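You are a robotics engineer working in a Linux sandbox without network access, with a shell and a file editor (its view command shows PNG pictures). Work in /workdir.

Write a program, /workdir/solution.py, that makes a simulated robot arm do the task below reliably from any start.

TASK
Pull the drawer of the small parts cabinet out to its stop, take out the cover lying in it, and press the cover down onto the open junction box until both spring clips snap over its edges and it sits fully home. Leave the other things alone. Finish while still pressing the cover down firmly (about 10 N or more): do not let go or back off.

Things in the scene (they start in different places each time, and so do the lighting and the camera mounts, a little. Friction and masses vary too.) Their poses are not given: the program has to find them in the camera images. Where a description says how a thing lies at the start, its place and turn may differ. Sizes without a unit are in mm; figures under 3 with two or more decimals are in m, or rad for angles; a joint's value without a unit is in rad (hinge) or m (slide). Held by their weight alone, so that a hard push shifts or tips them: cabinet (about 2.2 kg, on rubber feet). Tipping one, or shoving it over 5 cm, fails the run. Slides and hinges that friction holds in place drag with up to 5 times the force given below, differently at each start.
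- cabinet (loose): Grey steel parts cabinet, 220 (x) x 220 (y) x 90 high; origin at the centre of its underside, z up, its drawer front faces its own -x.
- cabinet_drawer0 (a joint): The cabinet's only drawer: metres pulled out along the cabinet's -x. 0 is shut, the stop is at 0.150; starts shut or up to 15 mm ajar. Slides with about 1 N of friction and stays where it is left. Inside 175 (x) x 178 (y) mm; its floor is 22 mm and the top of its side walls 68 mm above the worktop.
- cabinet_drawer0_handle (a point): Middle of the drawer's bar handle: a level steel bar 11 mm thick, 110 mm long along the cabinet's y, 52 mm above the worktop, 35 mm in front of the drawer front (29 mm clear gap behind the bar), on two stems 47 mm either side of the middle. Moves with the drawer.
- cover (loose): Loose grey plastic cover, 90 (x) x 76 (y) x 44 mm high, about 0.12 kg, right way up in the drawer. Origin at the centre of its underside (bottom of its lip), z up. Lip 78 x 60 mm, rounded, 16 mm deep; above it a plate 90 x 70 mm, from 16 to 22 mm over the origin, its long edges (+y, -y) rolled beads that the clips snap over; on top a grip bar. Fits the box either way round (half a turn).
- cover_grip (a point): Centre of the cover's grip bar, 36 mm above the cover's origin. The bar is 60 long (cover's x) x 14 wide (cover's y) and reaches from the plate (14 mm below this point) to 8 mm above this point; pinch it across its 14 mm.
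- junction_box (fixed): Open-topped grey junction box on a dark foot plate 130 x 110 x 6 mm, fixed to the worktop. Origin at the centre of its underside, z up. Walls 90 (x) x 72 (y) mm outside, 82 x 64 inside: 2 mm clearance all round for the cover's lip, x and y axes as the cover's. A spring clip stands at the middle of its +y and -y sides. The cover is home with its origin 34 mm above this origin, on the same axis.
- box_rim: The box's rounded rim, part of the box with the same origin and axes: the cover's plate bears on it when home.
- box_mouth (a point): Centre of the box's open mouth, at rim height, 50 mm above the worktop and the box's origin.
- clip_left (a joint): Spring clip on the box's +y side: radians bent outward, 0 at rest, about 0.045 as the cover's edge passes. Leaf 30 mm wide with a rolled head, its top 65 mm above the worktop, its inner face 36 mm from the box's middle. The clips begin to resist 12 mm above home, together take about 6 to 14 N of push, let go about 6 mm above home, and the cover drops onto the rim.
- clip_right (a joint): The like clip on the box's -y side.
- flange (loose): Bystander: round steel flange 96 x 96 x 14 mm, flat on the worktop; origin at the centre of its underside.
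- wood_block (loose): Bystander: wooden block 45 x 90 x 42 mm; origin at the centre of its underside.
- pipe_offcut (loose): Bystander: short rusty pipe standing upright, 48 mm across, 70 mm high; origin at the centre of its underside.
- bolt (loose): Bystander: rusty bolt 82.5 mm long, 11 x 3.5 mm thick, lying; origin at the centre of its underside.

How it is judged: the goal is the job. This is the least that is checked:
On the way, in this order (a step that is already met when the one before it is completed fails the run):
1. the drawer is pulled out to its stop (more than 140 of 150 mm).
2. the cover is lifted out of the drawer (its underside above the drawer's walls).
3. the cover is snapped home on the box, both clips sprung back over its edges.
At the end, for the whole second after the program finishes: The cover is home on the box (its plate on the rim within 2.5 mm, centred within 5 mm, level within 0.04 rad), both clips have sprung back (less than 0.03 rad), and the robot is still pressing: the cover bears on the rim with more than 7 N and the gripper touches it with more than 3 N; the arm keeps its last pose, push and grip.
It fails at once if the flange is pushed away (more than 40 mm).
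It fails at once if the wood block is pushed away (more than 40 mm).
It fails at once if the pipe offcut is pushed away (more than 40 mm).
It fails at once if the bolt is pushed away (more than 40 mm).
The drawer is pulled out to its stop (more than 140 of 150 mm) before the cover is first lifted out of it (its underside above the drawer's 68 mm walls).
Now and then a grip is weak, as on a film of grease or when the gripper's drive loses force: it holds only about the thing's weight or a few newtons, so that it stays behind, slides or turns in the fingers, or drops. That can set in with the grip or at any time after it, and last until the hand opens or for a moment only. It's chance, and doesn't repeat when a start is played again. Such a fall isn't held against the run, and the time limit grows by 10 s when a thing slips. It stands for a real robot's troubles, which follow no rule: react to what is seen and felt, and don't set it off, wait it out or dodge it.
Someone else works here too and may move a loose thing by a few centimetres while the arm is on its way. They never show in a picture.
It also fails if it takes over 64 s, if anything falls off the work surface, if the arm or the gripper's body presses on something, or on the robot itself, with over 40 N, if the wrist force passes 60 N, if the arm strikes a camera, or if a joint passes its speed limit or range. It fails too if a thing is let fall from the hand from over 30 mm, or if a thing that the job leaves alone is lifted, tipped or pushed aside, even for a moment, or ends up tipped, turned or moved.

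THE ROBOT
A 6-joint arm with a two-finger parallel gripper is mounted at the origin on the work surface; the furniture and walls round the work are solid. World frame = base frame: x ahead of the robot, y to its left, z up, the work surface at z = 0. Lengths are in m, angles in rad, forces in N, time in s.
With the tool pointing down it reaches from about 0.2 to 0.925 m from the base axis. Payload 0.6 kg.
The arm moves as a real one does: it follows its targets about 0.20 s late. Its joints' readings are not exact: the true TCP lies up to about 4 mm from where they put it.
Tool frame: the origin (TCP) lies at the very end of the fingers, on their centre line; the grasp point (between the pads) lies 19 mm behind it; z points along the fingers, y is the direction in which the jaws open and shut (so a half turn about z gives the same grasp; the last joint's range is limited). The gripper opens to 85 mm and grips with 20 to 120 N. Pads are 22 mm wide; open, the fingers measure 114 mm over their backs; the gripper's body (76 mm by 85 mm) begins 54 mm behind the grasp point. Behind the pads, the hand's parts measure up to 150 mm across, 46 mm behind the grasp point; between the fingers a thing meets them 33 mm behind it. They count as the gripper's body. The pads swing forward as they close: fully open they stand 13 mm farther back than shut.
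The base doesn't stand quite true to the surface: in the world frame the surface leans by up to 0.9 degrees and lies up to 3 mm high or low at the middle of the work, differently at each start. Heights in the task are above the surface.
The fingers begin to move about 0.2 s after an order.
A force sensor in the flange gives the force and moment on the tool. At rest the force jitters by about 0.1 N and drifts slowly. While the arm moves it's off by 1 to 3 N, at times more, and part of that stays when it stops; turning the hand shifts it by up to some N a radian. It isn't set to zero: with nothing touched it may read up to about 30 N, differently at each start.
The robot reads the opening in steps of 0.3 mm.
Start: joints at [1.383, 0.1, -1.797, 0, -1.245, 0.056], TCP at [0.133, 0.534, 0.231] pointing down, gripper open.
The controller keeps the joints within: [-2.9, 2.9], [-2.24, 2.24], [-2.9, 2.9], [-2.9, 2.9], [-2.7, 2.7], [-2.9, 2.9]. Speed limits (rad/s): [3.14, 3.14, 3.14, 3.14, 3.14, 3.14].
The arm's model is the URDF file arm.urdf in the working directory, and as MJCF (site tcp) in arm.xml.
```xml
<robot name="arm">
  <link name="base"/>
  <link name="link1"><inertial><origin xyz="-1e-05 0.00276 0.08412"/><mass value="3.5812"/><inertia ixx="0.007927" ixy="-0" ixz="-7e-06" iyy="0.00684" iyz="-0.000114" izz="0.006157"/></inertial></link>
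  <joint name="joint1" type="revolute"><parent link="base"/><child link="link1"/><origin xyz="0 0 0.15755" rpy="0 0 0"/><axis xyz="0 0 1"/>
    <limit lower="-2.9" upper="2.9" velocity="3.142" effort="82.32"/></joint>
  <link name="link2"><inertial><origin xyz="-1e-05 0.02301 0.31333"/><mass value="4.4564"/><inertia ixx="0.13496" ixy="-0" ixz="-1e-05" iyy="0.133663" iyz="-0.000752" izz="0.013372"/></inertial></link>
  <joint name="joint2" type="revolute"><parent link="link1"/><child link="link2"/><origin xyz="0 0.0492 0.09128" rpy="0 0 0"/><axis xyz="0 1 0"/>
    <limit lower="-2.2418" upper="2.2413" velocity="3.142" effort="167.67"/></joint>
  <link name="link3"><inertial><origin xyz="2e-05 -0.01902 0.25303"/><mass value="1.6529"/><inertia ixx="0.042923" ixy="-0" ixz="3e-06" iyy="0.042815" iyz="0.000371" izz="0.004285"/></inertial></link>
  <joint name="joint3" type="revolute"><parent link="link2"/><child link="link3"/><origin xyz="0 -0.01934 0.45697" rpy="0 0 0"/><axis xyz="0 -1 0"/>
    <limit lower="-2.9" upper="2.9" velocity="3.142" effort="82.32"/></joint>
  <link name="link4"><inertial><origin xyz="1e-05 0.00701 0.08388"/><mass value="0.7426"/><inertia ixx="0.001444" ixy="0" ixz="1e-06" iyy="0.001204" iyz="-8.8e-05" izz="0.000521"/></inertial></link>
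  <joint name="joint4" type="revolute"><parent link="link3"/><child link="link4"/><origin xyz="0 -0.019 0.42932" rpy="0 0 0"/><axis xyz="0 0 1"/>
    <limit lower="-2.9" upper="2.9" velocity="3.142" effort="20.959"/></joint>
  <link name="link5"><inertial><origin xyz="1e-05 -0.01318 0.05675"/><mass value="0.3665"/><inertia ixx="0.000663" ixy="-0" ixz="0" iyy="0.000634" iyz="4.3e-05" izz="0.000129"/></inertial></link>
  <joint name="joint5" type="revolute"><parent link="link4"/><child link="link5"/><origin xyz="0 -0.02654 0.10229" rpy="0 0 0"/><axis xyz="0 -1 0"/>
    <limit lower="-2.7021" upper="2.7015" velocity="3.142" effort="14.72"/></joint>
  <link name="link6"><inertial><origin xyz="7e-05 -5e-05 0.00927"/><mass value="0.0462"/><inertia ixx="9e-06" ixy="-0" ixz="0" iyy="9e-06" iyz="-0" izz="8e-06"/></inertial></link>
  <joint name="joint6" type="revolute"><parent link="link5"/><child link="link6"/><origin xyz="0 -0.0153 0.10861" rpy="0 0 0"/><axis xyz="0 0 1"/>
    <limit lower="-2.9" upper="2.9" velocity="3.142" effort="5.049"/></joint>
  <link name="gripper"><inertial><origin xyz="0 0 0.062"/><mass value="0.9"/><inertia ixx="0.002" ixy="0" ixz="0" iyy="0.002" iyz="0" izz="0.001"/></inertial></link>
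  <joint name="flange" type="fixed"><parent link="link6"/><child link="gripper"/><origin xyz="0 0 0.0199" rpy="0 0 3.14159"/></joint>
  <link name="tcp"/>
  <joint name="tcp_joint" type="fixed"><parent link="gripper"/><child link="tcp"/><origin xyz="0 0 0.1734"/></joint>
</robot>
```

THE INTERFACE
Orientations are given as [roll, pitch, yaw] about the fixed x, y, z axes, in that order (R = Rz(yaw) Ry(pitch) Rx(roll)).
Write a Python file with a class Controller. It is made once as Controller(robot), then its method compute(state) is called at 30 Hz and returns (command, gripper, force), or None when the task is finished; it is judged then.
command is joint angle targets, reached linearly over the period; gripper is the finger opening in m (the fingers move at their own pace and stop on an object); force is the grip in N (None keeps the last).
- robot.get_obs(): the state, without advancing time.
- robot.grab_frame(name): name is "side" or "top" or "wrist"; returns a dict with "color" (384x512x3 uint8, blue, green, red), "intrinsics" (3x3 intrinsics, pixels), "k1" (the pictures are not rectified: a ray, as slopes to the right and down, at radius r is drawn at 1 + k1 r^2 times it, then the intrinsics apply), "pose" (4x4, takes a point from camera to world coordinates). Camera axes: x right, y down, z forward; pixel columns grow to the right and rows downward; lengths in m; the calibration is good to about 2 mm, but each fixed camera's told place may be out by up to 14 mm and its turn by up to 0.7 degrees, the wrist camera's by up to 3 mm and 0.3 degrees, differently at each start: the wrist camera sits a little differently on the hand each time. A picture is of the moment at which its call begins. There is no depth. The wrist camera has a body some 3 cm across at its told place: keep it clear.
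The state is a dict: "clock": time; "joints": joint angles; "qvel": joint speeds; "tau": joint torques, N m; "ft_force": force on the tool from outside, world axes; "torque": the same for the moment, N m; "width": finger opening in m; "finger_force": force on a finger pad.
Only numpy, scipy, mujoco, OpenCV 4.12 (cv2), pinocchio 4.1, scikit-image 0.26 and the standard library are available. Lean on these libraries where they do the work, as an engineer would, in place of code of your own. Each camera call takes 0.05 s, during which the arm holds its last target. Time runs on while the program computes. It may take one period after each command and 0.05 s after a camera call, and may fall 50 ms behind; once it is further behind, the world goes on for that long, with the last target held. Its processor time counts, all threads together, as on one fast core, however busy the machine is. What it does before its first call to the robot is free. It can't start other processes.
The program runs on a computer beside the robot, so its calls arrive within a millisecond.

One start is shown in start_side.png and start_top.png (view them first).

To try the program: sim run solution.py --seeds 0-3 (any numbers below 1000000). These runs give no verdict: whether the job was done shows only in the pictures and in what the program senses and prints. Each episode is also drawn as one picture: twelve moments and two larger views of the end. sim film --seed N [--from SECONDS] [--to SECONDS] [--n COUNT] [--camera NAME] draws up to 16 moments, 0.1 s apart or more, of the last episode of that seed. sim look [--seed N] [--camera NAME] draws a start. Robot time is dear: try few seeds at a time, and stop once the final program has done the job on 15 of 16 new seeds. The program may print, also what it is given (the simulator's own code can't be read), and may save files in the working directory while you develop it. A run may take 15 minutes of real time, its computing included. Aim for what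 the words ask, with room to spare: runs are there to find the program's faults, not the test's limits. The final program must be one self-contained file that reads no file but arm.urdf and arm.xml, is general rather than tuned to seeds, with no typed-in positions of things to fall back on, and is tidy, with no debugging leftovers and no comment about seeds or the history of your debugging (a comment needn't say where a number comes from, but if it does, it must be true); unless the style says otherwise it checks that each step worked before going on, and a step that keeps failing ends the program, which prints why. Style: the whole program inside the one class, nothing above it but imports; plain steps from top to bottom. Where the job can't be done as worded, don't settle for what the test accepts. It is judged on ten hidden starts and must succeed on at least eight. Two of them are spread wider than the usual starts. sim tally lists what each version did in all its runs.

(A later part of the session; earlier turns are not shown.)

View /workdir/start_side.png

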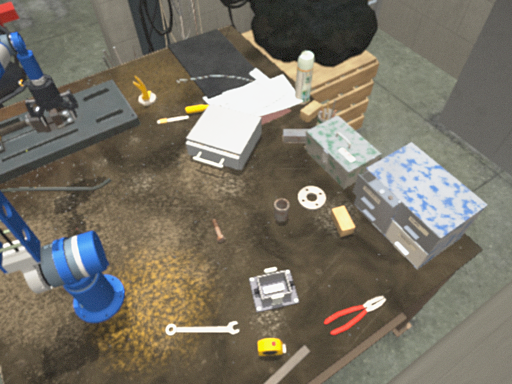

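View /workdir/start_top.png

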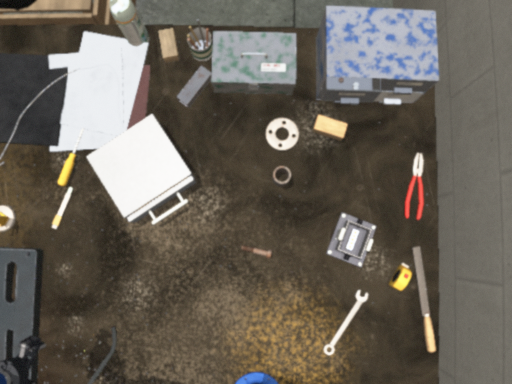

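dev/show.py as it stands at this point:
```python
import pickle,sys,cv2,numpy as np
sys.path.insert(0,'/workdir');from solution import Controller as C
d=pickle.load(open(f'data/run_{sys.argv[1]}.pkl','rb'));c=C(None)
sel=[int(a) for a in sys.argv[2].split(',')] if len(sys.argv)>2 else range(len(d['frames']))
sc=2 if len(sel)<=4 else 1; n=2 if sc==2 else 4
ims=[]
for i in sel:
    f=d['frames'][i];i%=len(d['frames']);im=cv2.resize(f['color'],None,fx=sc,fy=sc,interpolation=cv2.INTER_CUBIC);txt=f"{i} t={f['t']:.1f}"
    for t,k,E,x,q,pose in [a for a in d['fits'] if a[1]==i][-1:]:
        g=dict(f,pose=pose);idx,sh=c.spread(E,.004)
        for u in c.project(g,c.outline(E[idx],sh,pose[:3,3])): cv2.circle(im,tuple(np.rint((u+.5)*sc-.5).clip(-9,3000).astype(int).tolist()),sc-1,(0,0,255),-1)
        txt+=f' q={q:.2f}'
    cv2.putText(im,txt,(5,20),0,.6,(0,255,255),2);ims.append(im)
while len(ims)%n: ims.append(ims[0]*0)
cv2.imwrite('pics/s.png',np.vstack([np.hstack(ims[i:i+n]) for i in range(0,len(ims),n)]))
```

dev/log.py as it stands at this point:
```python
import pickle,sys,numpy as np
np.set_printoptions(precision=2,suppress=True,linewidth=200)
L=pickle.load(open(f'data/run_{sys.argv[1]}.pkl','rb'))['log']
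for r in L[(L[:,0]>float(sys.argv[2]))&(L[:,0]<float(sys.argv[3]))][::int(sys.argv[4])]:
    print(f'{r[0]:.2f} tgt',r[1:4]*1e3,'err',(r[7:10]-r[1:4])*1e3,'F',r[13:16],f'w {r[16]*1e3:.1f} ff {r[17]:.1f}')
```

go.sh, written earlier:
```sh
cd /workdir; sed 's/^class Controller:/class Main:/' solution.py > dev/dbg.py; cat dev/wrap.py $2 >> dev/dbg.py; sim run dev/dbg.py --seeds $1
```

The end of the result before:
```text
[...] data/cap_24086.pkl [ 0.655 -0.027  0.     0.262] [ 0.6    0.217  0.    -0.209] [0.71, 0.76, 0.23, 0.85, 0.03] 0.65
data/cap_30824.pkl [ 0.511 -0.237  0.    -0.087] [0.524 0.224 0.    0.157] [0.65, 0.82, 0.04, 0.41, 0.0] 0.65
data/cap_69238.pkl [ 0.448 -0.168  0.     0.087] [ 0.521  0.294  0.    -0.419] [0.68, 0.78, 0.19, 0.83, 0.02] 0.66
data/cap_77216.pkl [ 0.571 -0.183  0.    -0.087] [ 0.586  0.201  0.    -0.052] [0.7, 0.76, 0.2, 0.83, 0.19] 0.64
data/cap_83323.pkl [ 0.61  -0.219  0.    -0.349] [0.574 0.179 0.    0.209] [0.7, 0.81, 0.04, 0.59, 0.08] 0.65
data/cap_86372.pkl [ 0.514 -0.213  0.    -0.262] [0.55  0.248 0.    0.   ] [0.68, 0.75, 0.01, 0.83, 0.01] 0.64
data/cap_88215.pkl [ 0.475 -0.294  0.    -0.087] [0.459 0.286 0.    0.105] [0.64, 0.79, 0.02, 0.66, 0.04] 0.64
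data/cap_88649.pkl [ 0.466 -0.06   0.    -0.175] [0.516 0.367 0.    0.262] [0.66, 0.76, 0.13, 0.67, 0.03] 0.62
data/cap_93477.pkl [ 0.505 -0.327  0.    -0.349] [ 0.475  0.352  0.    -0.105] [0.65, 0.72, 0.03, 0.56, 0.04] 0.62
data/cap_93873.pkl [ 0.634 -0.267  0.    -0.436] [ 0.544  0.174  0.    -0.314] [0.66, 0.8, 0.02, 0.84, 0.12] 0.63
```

```bash
cd /workdir; cat > dev/drop.py <<'E'
Logged=Controller
class Controller(Logged):
    PLAN={1506:('z',.075),13025:('d',.08),93477:('d',.25),83323:('b',.02),18177:('b',.06),69238:('d',.17)}
    t0=None; p0=None
    def compute(s,st):
        r=super().compute(st)
        if r is None or not s.spy.frames: return r
        key=int(abs(s.spy.frames[0]['pose'][0,3])*1e7)%100000
        kind,v=s.PLAN[key]; h=s.hand()
        if s.held is not None and s.t0 is None:
            if s.p0 is None: s.p0=h[:2]
            if (kind=='z' and h[2]>v) or (kind=='d' and np.linalg.norm(h[:2]-s.p0)>v-.03) or (kind=='b' and np.linalg.norm(h[:2]-s.box[:2])<v+.02): s.t0=st['clock']; print('DROP',s.t0,h)
        if s.t0 is not None and st['clock']<s.t0+.3: return r[0],.022,r[2]
        return r
E
sh dev/go.sh 10-15 dev/drop.py
```

```text
seed 10: ran (37.05 s, 2.18 s of it while the program computed)
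  peaks (forces smoothed over 0.04 s; joint_speed as a share of its limit): {'wrist_N': 23.05, 'joint_speed': 0.54}
  printed:
      6.7 drawer [ 0.5323  0.1907  0.0001 -0.3869  0.0076] q [0.97, 0.94] s [0.7, 0.8, 0.01, 0.82, 0.03, 0.7, 0.72, 0.74]
      8.1 drawer [ 0.5334  0.1896  0.0001 -0.3889  0.0078] q [0.85, 0.82] s [0.55]
     15.5 drawer [ 0.3988  0.245   0.0001 -0.3871  0.1514] q [0.9, 0.95] s [0.65]
     15.5 cover [ 0.5102  0.2085  0.0252 -0.414   0.0144  0.0093] q [0.9, 0.95, 0.95] s [0.73]
     17.8 cover [ 0.5105  0.2082  0.0253 -0.4149  0.0274  0.0347] q [0.88] s [0.68]
    DROP 21.525 [ 0.5097  0.2068  0.0779 -0.4148  0.0021 -0.0022]
     22.2 held [ 0.0001  0.      0.0018  0.0175 -0.0065  0.    ] q [0.32] s []
    The cover has slipped in the fingers.
     24.0 cover [ 0.5124  0.2057  0.0257 -0.4074  0.0088  0.0139] q [0.9, 0.88, 0.53, 0.59] s [0.5, 0.76, 0.52, 0.61]
     25.6 cover [ 0.5122  0.2054  0.0252 -0.4073  0.0262  0.0341] q [0.88] s [0.68]
     30.1 held [-0.0005 -0.0006 -0.0006  0.0009  0.0023  0.0001] q [1.0] s []
     32.2 held [-0.0003  0.0001 -0.0003  0.0043  0.0105  0.0001] q [0.98] s []
    press [ 0.002  -0.0007 -0.0009] [-5.3083  0.368  23.8929]
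    The cover is home and pressed down with 24 N.
    key 1506
seed 11: ran (36.94 s, 2.17 s of it while the program computed)
  peaks (forces smoothed over 0.04 s; joint_speed as a share of its limit): {'wrist_N': 23.4, 'joint_speed': 0.54}
  printed:
      6.7 drawer [ 0.5452  0.1907 -0.0013 -0.1022  0.0001] q [0.96, 0.9] s [0.66, 0.86, 0.13, 0.5, 0.11, 0.7, 0.71, 0.79]
      8.0 drawer [ 0.545   0.1903 -0.0014 -0.1018  0.0001] q [0.84, 0.83] s [0.6]
     15.4 drawer [ 0.3994  0.2059 -0.0015 -0.1021  0.1462] q [0.84, 0.92] s [0.76]
     15.4 cover [0.5214 0.1759 0.0195 0.074  0.0071 0.0101] q [0.84, 0.92, 0.88] s [0.7]
     17.5 cover [ 0.522   0.1748  0.0191  0.0781 -0.0097 -0.0301] q [0.94] s [0.67]
     22.1 held [ 0.001   0.     -0.0011  0.0009  0.0021 -0.    ] q [1.0] s []
    DROP 22.7167 [0.5096 0.1235 0.1337 0.0911 0.0001 0.    ]
    The cover has slipped in the fingers.
     24.6 cover [ 0.4704 -0.0057 -0.0042  0.3524  0.0814 -0.0272] q [0.96, 0.96, 0.45, 0.48] s [0.78, 0.51, 0.47, 0.56]
     26.1 cover [ 0.471  -0.0051 -0.0027  0.3538  0.0525 -0.0097] q [0.93] s [0.76]
     30.8 held [-0.     -0.      0.0001 -0.0015  0.0122  0.0001] q [0.91] s []
     32.1 held [-0.001   0.0001 -0.0003 -0.002   0.0082  0.0001] q [0.84] s []
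    press [ 0.001  -0.0005 -0.0005] [-4.334   1.8723 21.0968]
    The cover is home and pressed down with 21 N.
    key 13025
seed 12: ran (41.08 s, 2.17 s of it while the program computed)
  peaks (forces smoothed over 0.04 s; joint_speed as a share of its limit): {'wrist_N': 23.74, 'joint_speed': 0.55}
  printed:
      8.4 drawer [ 0.477   0.3435  0.002  -0.0725  0.0037] q [0.89, 0.91] s [0.65, 0.72, 0.03, 0.56, 0.04, 0.64, 0.67, 0.73]
      9.7 drawer [ 0.4772  0.3434  0.0019 -0.0713  0.0036] q [0.8, 0.81] s [0.58]
     17.2 drawer [ 0.3332  0.3543  0.0018 -0.0721  0.1472] q [0.88, 0.94] s [0.72]
     17.2 cover [ 0.4481  0.3519  0.0216  0.0905 -0.0256 -0.0675] q [0.88, 0.94, 0.92] s [0.75]
     19.3 cover [0.4481 0.3526 0.0227 0.0859 0.0153 0.0289] q [0.82] s [0.67]
     24.2 held [-0.0004 -0.0007 -0.0003 -0.0022 -0.004   0.    ] q [1.0] s []
    DROP 25.625 [ 0.4687  0.1321  0.1406 -0.0397 -0.0004  0.0002]
    The cover has slipped in the fingers.
     27.5 cover [ 0.4498 -0.0161  0.0043 -0.156   0.0153  0.0773] q [0.94, 0.69, 0.56, 0.53] s [0.78, 0.43, 0.47, 0.31]
     29.0 cover [ 0.4496 -0.0172  0.0035 -0.1515  0.0138  0.0562] q [0.92] s [0.77]
     33.9 held [ 0.0003  0.      0.0011 -0.0019 -0.0027  0.0002] q [1.0] s []
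     36.2 held [-0.0001 -0.0001  0.0001  0.0021  0.0002  0.    ] q [0.95] s []
    press [-0.     -0.0005  0.0007] [-4.0392  2.8674 21.3267]
    The cover is home and pressed down with 21 N.
    key 93477
seed 13: ran (56.75 s, 4.15 s of it while the program computed)
  peaks (forces smoothed over 0.04 s; joint_speed as a share of its limit): {'wrist_N': 7.87, 'joint_speed': 0.55}
  printed:
      7.5 drawer [0.5654 0.1726 0.0022 0.191  0.0006] q [0.96, 0.93] s [0.7, 0.81, 0.04, 0.59, 0.08, 0.7, 0.66, 0.69]
      8.8 drawer [0.5658 0.1718 0.0021 0.1882 0.0006] q [0.89, 0.86] s [0.57]
     16.3 drawer [0.4183 0.1445 0.002  0.189  0.15  ] q [0.97, 0.98] s [0.71]
     16.3 cover [0.5404 0.1737 0.0265 0.3531 0.0168 0.0304] q [0.97, 0.98, 0.94] s [0.64]
     18.4 cover [ 0.5413  0.1728  0.0259  0.3548 -0.0071  0.0032] q [0.84] s [0.59]
     23.2 held [ 0.0009  0.0001 -0.0007 -0.0006  0.      0.0001] q [1.0] s []
    DROP 24.8667 [ 0.5927 -0.1841  0.1376 -0.2607 -0.001   0.0002]
    The cover has slipped in the fingers.
     26.7 cover [ 0.6123 -0.231   0.0939 -0.3228 -0.0458 -0.0424] q [0.53, 0.43, 0.55, 0.68] s [0.5, 0.45, 0.63, 0.7]
     28.0 cover [ 0.6152 -0.2353  0.0872 -0.3319  0.0411 -0.0824] q [0.65, 0.56, 0.54, 0.57, 0.56] s [0.65, 0.55, 0.64]
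    The cover was not gripped.
     34.2 cover [ 0.6164 -0.2376  0.097  -0.3279  0.012  -0.0833] q [0.46, 0.53, 0.6, 0.77] s [0.44, 0.48, 0.58, 0.66]
     35.4 cover [ 0.6181 -0.2368  0.094  -0.3272 -0.0094 -0.0448] q [0.64, 0.54, 0.53, 0.59, 0.57] s [0.61, 0.5, 0.62]
    The cover was not gripped.
     41.6 cover [ 0.6174 -0.2382  0.0973 -0.3264  0.0066 -0.0885] q [0.46, 0.61, 0.49, 0.71] s [0.45, 0.51, 0.56, 0.66]
     42.8 cover [ 0.6184 -0.237   0.0941 -0.3251 -0.0105 -0.0442] q [0.59, 0.55, 0.45, 0.58, 0.57] s [0.62, 0.5, 0.62]
    The cover was not gripped.
     49.0 cover [ 0.6173 -0.2383  0.0976 -0.3264  0.0126 -0.0909] q [0.42, 0.59, 0.45, 0.73] s [0.45, 0.51, 0.56, 0.66]
     50.2 cover [ 0.6192 -0.2328  0.0973 -0.326   0.0183  0.4026] q [0.57, 0.53, 0.39, 0.59, 0.57] s [0.61, 0.5, 0.62]
    The cover was not gripped.
    Giving up: the cover could not be picked up and pressed home
    key 83323
seed 14: ran (39.5 s, 3.33 s of it while the program computed)
  peaks (forces smoothed over 0.04 s; joint_speed as a share of its limit): {'wrist_N': 24.01, 'joint_speed': 0.55}
  printed:
      7.1 drawer [ 0.5573  0.3109  0.0005 -0.0612  0.0083] q [0.79, 0.88] s [0.63, 0.68, -0.05, 0.85, 0.09, 0.66, 0.69, 0.69]
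      8.5 drawer [ 0.5578  0.3105  0.0005 -0.0609  0.0083] q [0.8, 0.82] s [0.5]
     15.9 drawer [ 0.4179  0.3198  0.0004 -0.0618  0.1479] q [0.77, 0.87] s [0.69]
     15.9 cover [ 0.5437  0.3228  0.0223 -0.0727 -0.0052  0.004 ] q [0.77, 0.87, 0.92] s [0.64]
     18.1 cover [ 0.5439  0.3222  0.0219 -0.0769 -0.0015  0.0256] q [0.9] s [0.62]
     22.9 held [ 0.0007 -0.0006 -0.0002 -0.0005 -0.003   0.0001] q [1.0] s []
    DROP 24.45 [ 0.5899 -0.0052  0.1379  0.0829 -0.0014  0.0001]
    The cover has slipped in the fingers.
     26.3 cover [ 0.5982 -0.0787  0.0411  0.1318  0.1094  0.2054] q [0.53, 0.71, 0.59, 0.69, 0.31, 0.4, 0.51, 0.54] s [0.51, 0.52, 0.62, 0.62, 0.53, 0.47, 0.47, 0.58, 0.51, 0.5, 0.63, 0.63]
     28.6 cover [ 0.5999 -0.0811  0.0413  0.1389 -0.0115  0.1186] q [0.68, 0.23, 0.26, 0.51, 0.45] s [0.58, 0.46, 0.48]
     33.3 held [ 0.     -0.0006 -0.001  -0.0028  0.0002  0.0001] q [1.0] s []
     34.3 held [-0.0001  0.0001 -0.0003  0.0009  0.0013  0.0001] q [1.0] s []
    press [ 0.0006 -0.0004 -0.0003] [-3.7549  0.4955 20.8493]
    The cover is home and pressed down with 21 N.
    key 18177
seed 15: ran (39.71 s, 2.14 s of it while the program computed)
  peaks (forces smoothed over 0.04 s; joint_speed as a share of its limit): {'wrist_N': 23.81, 'joint_speed': 0.55}
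  printed:
      7.3 drawer [ 0.5209  0.29    0.0011 -0.4058  0.0083] q [0.84, 0.88] s [0.68, 0.78, 0.19, 0.83, 0.02, 0.69, 0.68, 0.71]
      8.6 drawer [ 0.5215  0.2894  0.001  -0.4105  0.0084] q [0.76, 0.76] s [0.58]
     16.1 drawer [ 0.3899  0.3467  0.0009 -0.4076  0.1508] q [0.71, 0.94] s [0.7]
     16.1 cover [ 0.5019  0.3088  0.0259 -0.4208  0.0108  0.0115] q [0.71, 0.94, 0.86] s [0.72]
     18.3 cover [ 0.5025  0.3086  0.0254 -0.4233  0.0036  0.0452] q [0.94] s [0.66]
     23.1 held [ 0.001  -0.0003  0.0004  0.0012 -0.0102 -0.0001] q [0.98] s []
    DROP 24.1333 [ 0.4875  0.1679  0.1363 -0.2853 -0.0001  0.0002]
    The cover has slipped in the fingers.
     26.0 cover [ 0.4436  0.0397 -0.0003 -0.284   0.0888  0.0588] q [0.93, 0.92, 0.53, 0.46] s [0.84, 0.58, 0.46, 0.33]
     27.5 cover [ 0.4445  0.0391  0.0001 -0.2764  0.0726  0.0407] q [0.9] s [0.74]
     32.4 held [-0.0003 -0.0002 -0.0002  0.0012  0.0108  0.0001] q [0.95] s []
     34.2 held [-0.0001 -0.      0.0002  0.001   0.0139  0.0001] q [0.93] s []
    press [ 0.0014 -0.0009 -0.0014] [-1.6315  0.4917 21.0946]
    The cover is home and pressed down with 21 N.
    key 69238
seed 10 drawn, picture: /workdir/pics/film_36_10.png
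seed 11 drawn, picture: /workdir/pics/film_36_11.png
seed 12 drawn, picture: /workdir/pics/film_36_12.png
seed 13 drawn, picture: /workdir/pics/film_36_13.png
seed 14 drawn, picture: /workdir/pics/film_36_14.png
seed 15 drawn, picture: /workdir/pics/film_36_15.png
6 run
```

```bash
cd /workdir; python3 dev/show.py 83323 8,9; cp pics/s.png pics/a.png; python3 dev/show.py 18177 8,9,10,12; python3 dev/log.py 13025 9 14.2 4
```

View /workdir/pics/a.png

View /workdir/pics/s.png

```text
9.03 tgt [538.01 191.26  80.99] err [-2.33  0.76 11.03] F [-0.06 -0.68  0.27] w 28.1 ff 0.0
9.16 tgt [539.56 191.05  73.19] err [-2.49  0.56 12.14] F [ 0.53 -0.41  0.11] w 28.1 ff 0.0
9.29 tgt [541.12 190.84  65.32] err [-2.53  0.41 12.58] F [ 0.58  0.22 -0.04] w 28.1 ff 0.0
9.43 tgt [542.61 190.64  57.85] err [-2.46  0.32 12.33] F [-0.24  0.55 -0.  ] w 28.1 ff 0.0
9.56 tgt [543.93 190.47  51.17] err [-2.27  0.27 11.39] F [ 0.39 -0.2  -0.26] w 28.1 ff 0.0
9.69 tgt [545.03 190.32  45.67] err [-1.97  0.22  9.82] F [0.04 0.3  0.17] w 28.1 ff 0.0
9.82 tgt [545.83 190.21  41.66] err [-1.55  0.17  7.69] F [ 0.31  0.21 -0.36] w 28.1 ff 0.0
9.96 tgt [546.28 190.15  39.36] err [-1.05  0.11  5.14] F [-0.11  0.17  0.37] w 28.1 ff 0.0
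10.09 tgt [546.39 190.14  38.83] err [-0.5   0.04  2.36] F [0.56 0.23 0.76] w 28.1 ff 0.0
10.22 tgt [546.39 190.14  38.83] err [-0.17  0.01  0.75] F [ 0.79 -0.36  0.85] w 28.1 ff 0.0
10.36 tgt [546.39 190.14  38.83] err [-0.02  0.03  0.31] F [0.89 0.09 0.91] w 28.1 ff 0.0
10.49 tgt [546.39 190.14  38.83] err [0.03 0.04 0.19] F [0.59 0.38 0.59] w 28.1 ff 0.0
10.62 tgt [546.39 190.14  38.83] err [0.29 0.03 0.31] F [-6.72 -0.16  4.17] w 9.9 ff 21.4
10.76 tgt [546.39 190.14  38.83] err [0.31 0.02 0.27] F [-0.84  0.18  3.83] w 9.9 ff 22.4
10.89 tgt [544.18 190.36  39.01] err [ 2.52 -0.2   0.09] F [-0.86 -0.03  3.87] w 9.9 ff 22.4
11.03 tgt [538.43 190.95  39.13] err [ 8.12 -0.76  0.01] F [ 3.57 -0.34  1.14] w 9.9 ff 22.1
11.16 tgt [529.15 191.92  39.13] err [13.49 -1.35 -0.02] F [3.68 2.15 0.78] w 9.9 ff 22.1
11.29 tgt [517.32 193.16  39.13] err [17.5  -1.77 -0.08] F [ 4.5   1.72 -0.14] w 9.9 ff 22.0
11.43 tgt [505.38 194.43  39.13] err [18.77 -1.9  -0.16] F [ 3.32  1.51 -1.02] w 9.9 ff 21.9
11.56 tgt [493.44 195.72  39.13] err [18.94 -1.94 -0.24] F [ 3.42  2.19 -1.86] w 9.9 ff 21.9
11.69 tgt [481.5  197.02  39.04] err [18.96 -1.98 -0.23] F [ 4.4   2.32 -2.81] w 9.9 ff 21.8
11.82 tgt [469.57 198.34  38.91] err [19.   -2.03 -0.17] F [ 4.54  1.93 -3.69] w 9.9 ff 21.7
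11.96 tgt [457.63 199.69  38.7 ] err [19.07 -2.12 -0.05] F [ 3.51  2.43 -3.86] w 9.9 ff 21.6
12.09 tgt [445.69 201.07  38.48] err [19.16 -2.22  0.08] F [ 3.91  2.52 -4.58] w 9.9 ff 21.6
12.22 tgt [433.75 202.38  38.24] err [19.26 -2.26  0.22] F [ 4.02  1.9  -4.48] w 9.9 ff 21.6
12.36 tgt [422.44 203.58  37.99] err [18.75 -2.18  0.35] F [ 3.49  1.79 -3.99] w 9.9 ff 21.6
12.49 tgt [414.62 204.42  37.8 ] err [15.05 -1.76  0.42] F [ 3.05  1.14 -3.54] w 9.9 ff 21.7
12.62 tgt [409.48 204.95  37.66] err [10.71 -1.25  0.44] F [ 2.97  0.7  -2.96] w 9.9 ff 21.7
12.76 tgt [406.11 205.29  37.55] err [ 7.4  -0.86  0.45] F [ 3.31  0.21 -2.12] w 9.9 ff 21.8
12.89 tgt [403.9  205.52  37.55] err [ 5.12 -0.59  0.37] F [ 3.26  0.05 -0.77] w 9.9 ff 21.9
13.03 tgt [402.28 205.68  37.55] err [ 3.72 -0.41  0.31] F [ 3.35 -0.49 -0.08] w 9.9 ff 22.0
13.16 tgt [400.69 205.84  37.55] err [ 3.2  -0.33  0.26] F [ 2.96 -0.62  0.54] w 9.9 ff 22.0
13.29 tgt [399.1  206.01  37.55] err [ 3.03 -0.29  0.22] F [ 2.72 -1.34  1.45] w 9.9 ff 22.1
13.43 tgt [397.51 206.17  37.55] err [ 2.92 -0.27  0.18] F [ 3.59 -1.1   1.09] w 9.9 ff 22.1
13.56 tgt [400.28 205.96  37.82] err [-0.21  0.13  0.09] F [ 7.75 -0.97 -3.29] w 9.9 ff 21.7
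13.69 tgt [400.28 205.96  37.82] err [-0.61 -0.02 -0.03] F [-0.13  0.44 -0.2 ] w 13.5 ff 0.0
13.82 tgt [400.28 205.96  37.82] err [-1.39 -0.34 -0.33] F [ 0.21  0.31 -0.51] w 27.8 ff 0.0
13.96 tgt [397.64 206.23  50.88] err [  1.51  -0.39 -13.33] F [ 0.77  0.4  -0.71] w 28.1 ff 0.0
14.09 tgt [391.73 206.83  80.22] err [  5.98  -1.69 -37.11] F [ 0.27  0.47 -0.86] w 28.1 ff 0.0
Traceback (most recent call last):
  File "/workdir/dev/show.py", line 10, in <module>
    g=dict(f,pose=pose);idx,sh=c.spread(E,.004)
                               ^^^^^^^^
AttributeError: 'Controller' object has no attribute 'spread'
Traceback (most recent call last):
  File "/workdir/dev/show.py", line 10, in <module>
    g=dict(f,pose=pose);idx,sh=c.spread(E,.004)
                               ^^^^^^^^
AttributeError: 'Controller' object has no attribute 'spread'
```

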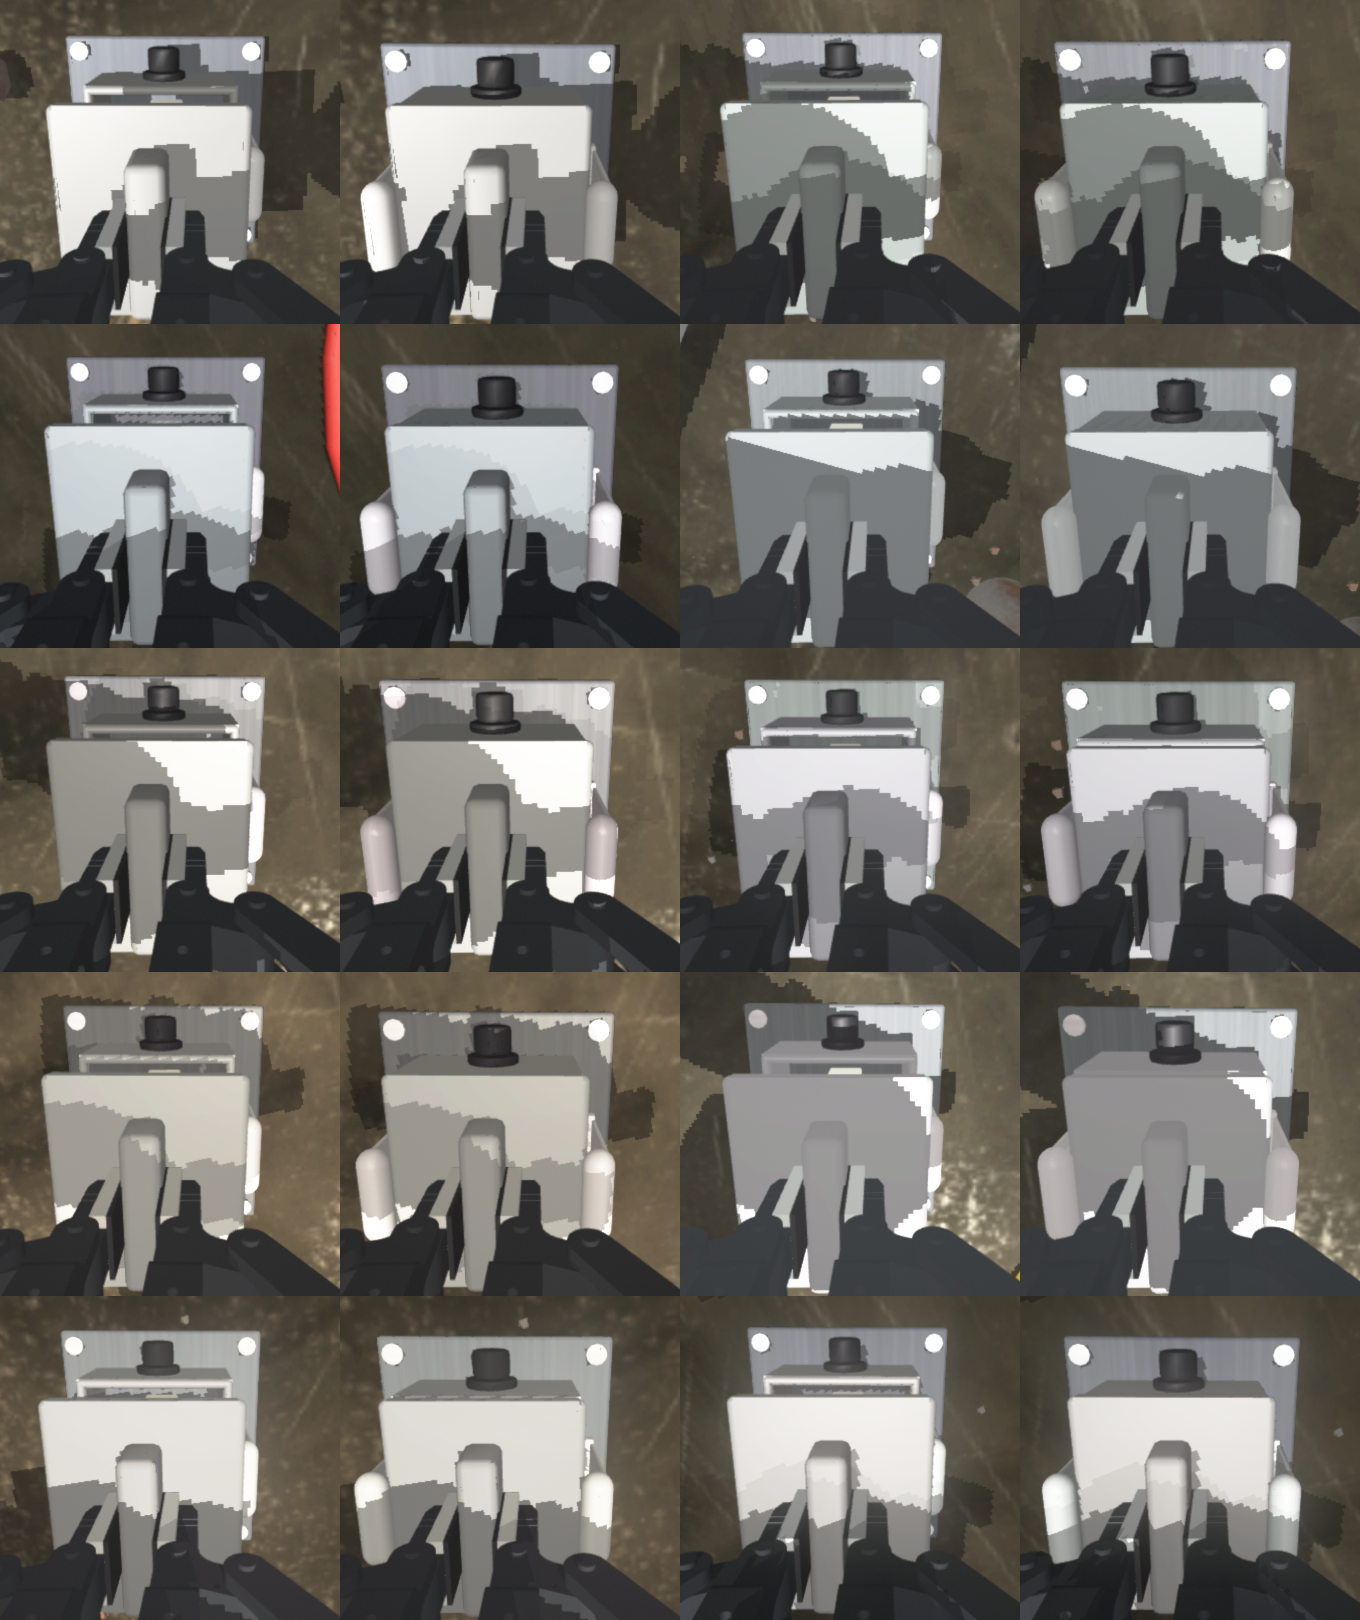

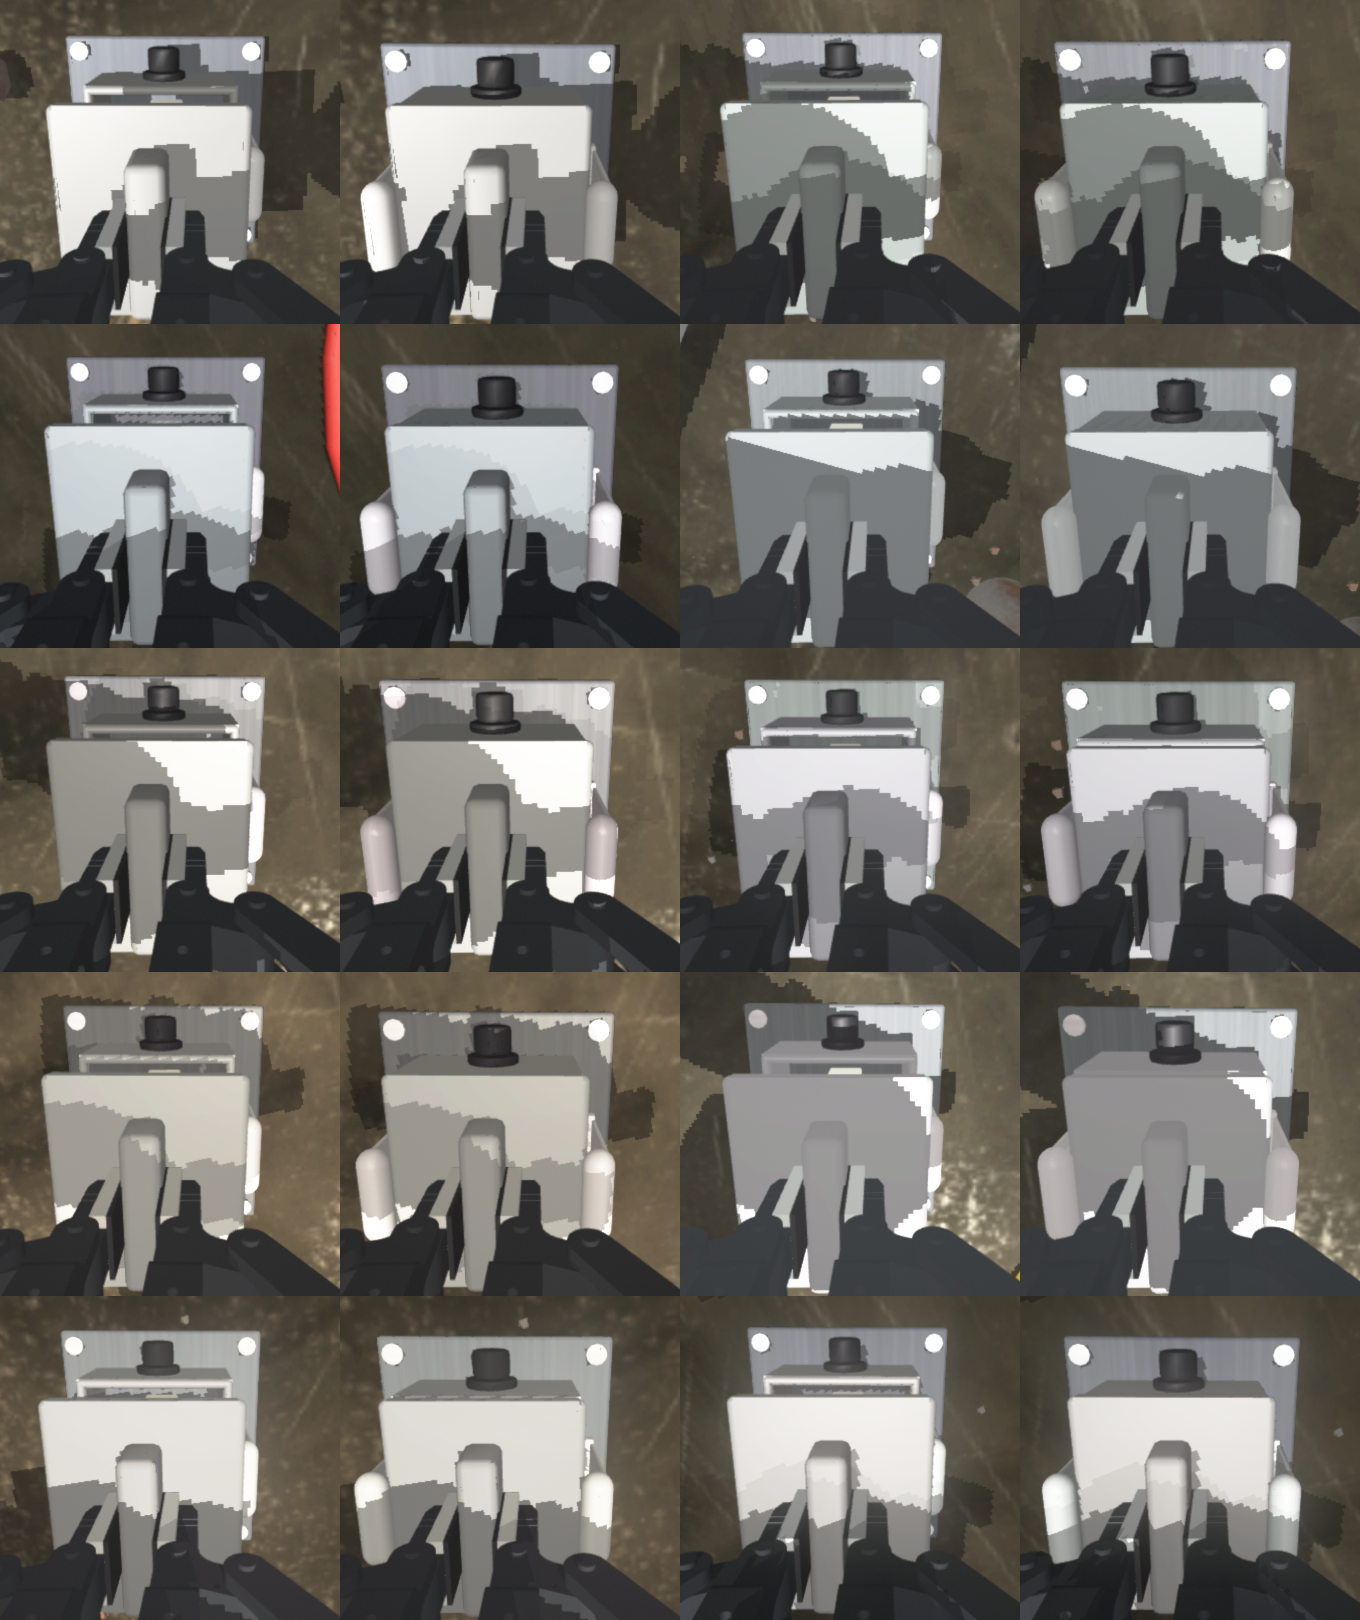

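```bash
cd /workdir; sed -i 's/c.spread/c.stations/' dev/show.py; python3 dev/show.py 83323 8,9; cp pics/s.png pics/a.png; python3 dev/show.py 18177 8,9
```

View /workdir/pics/a.png

View /workdir/pics/s.png

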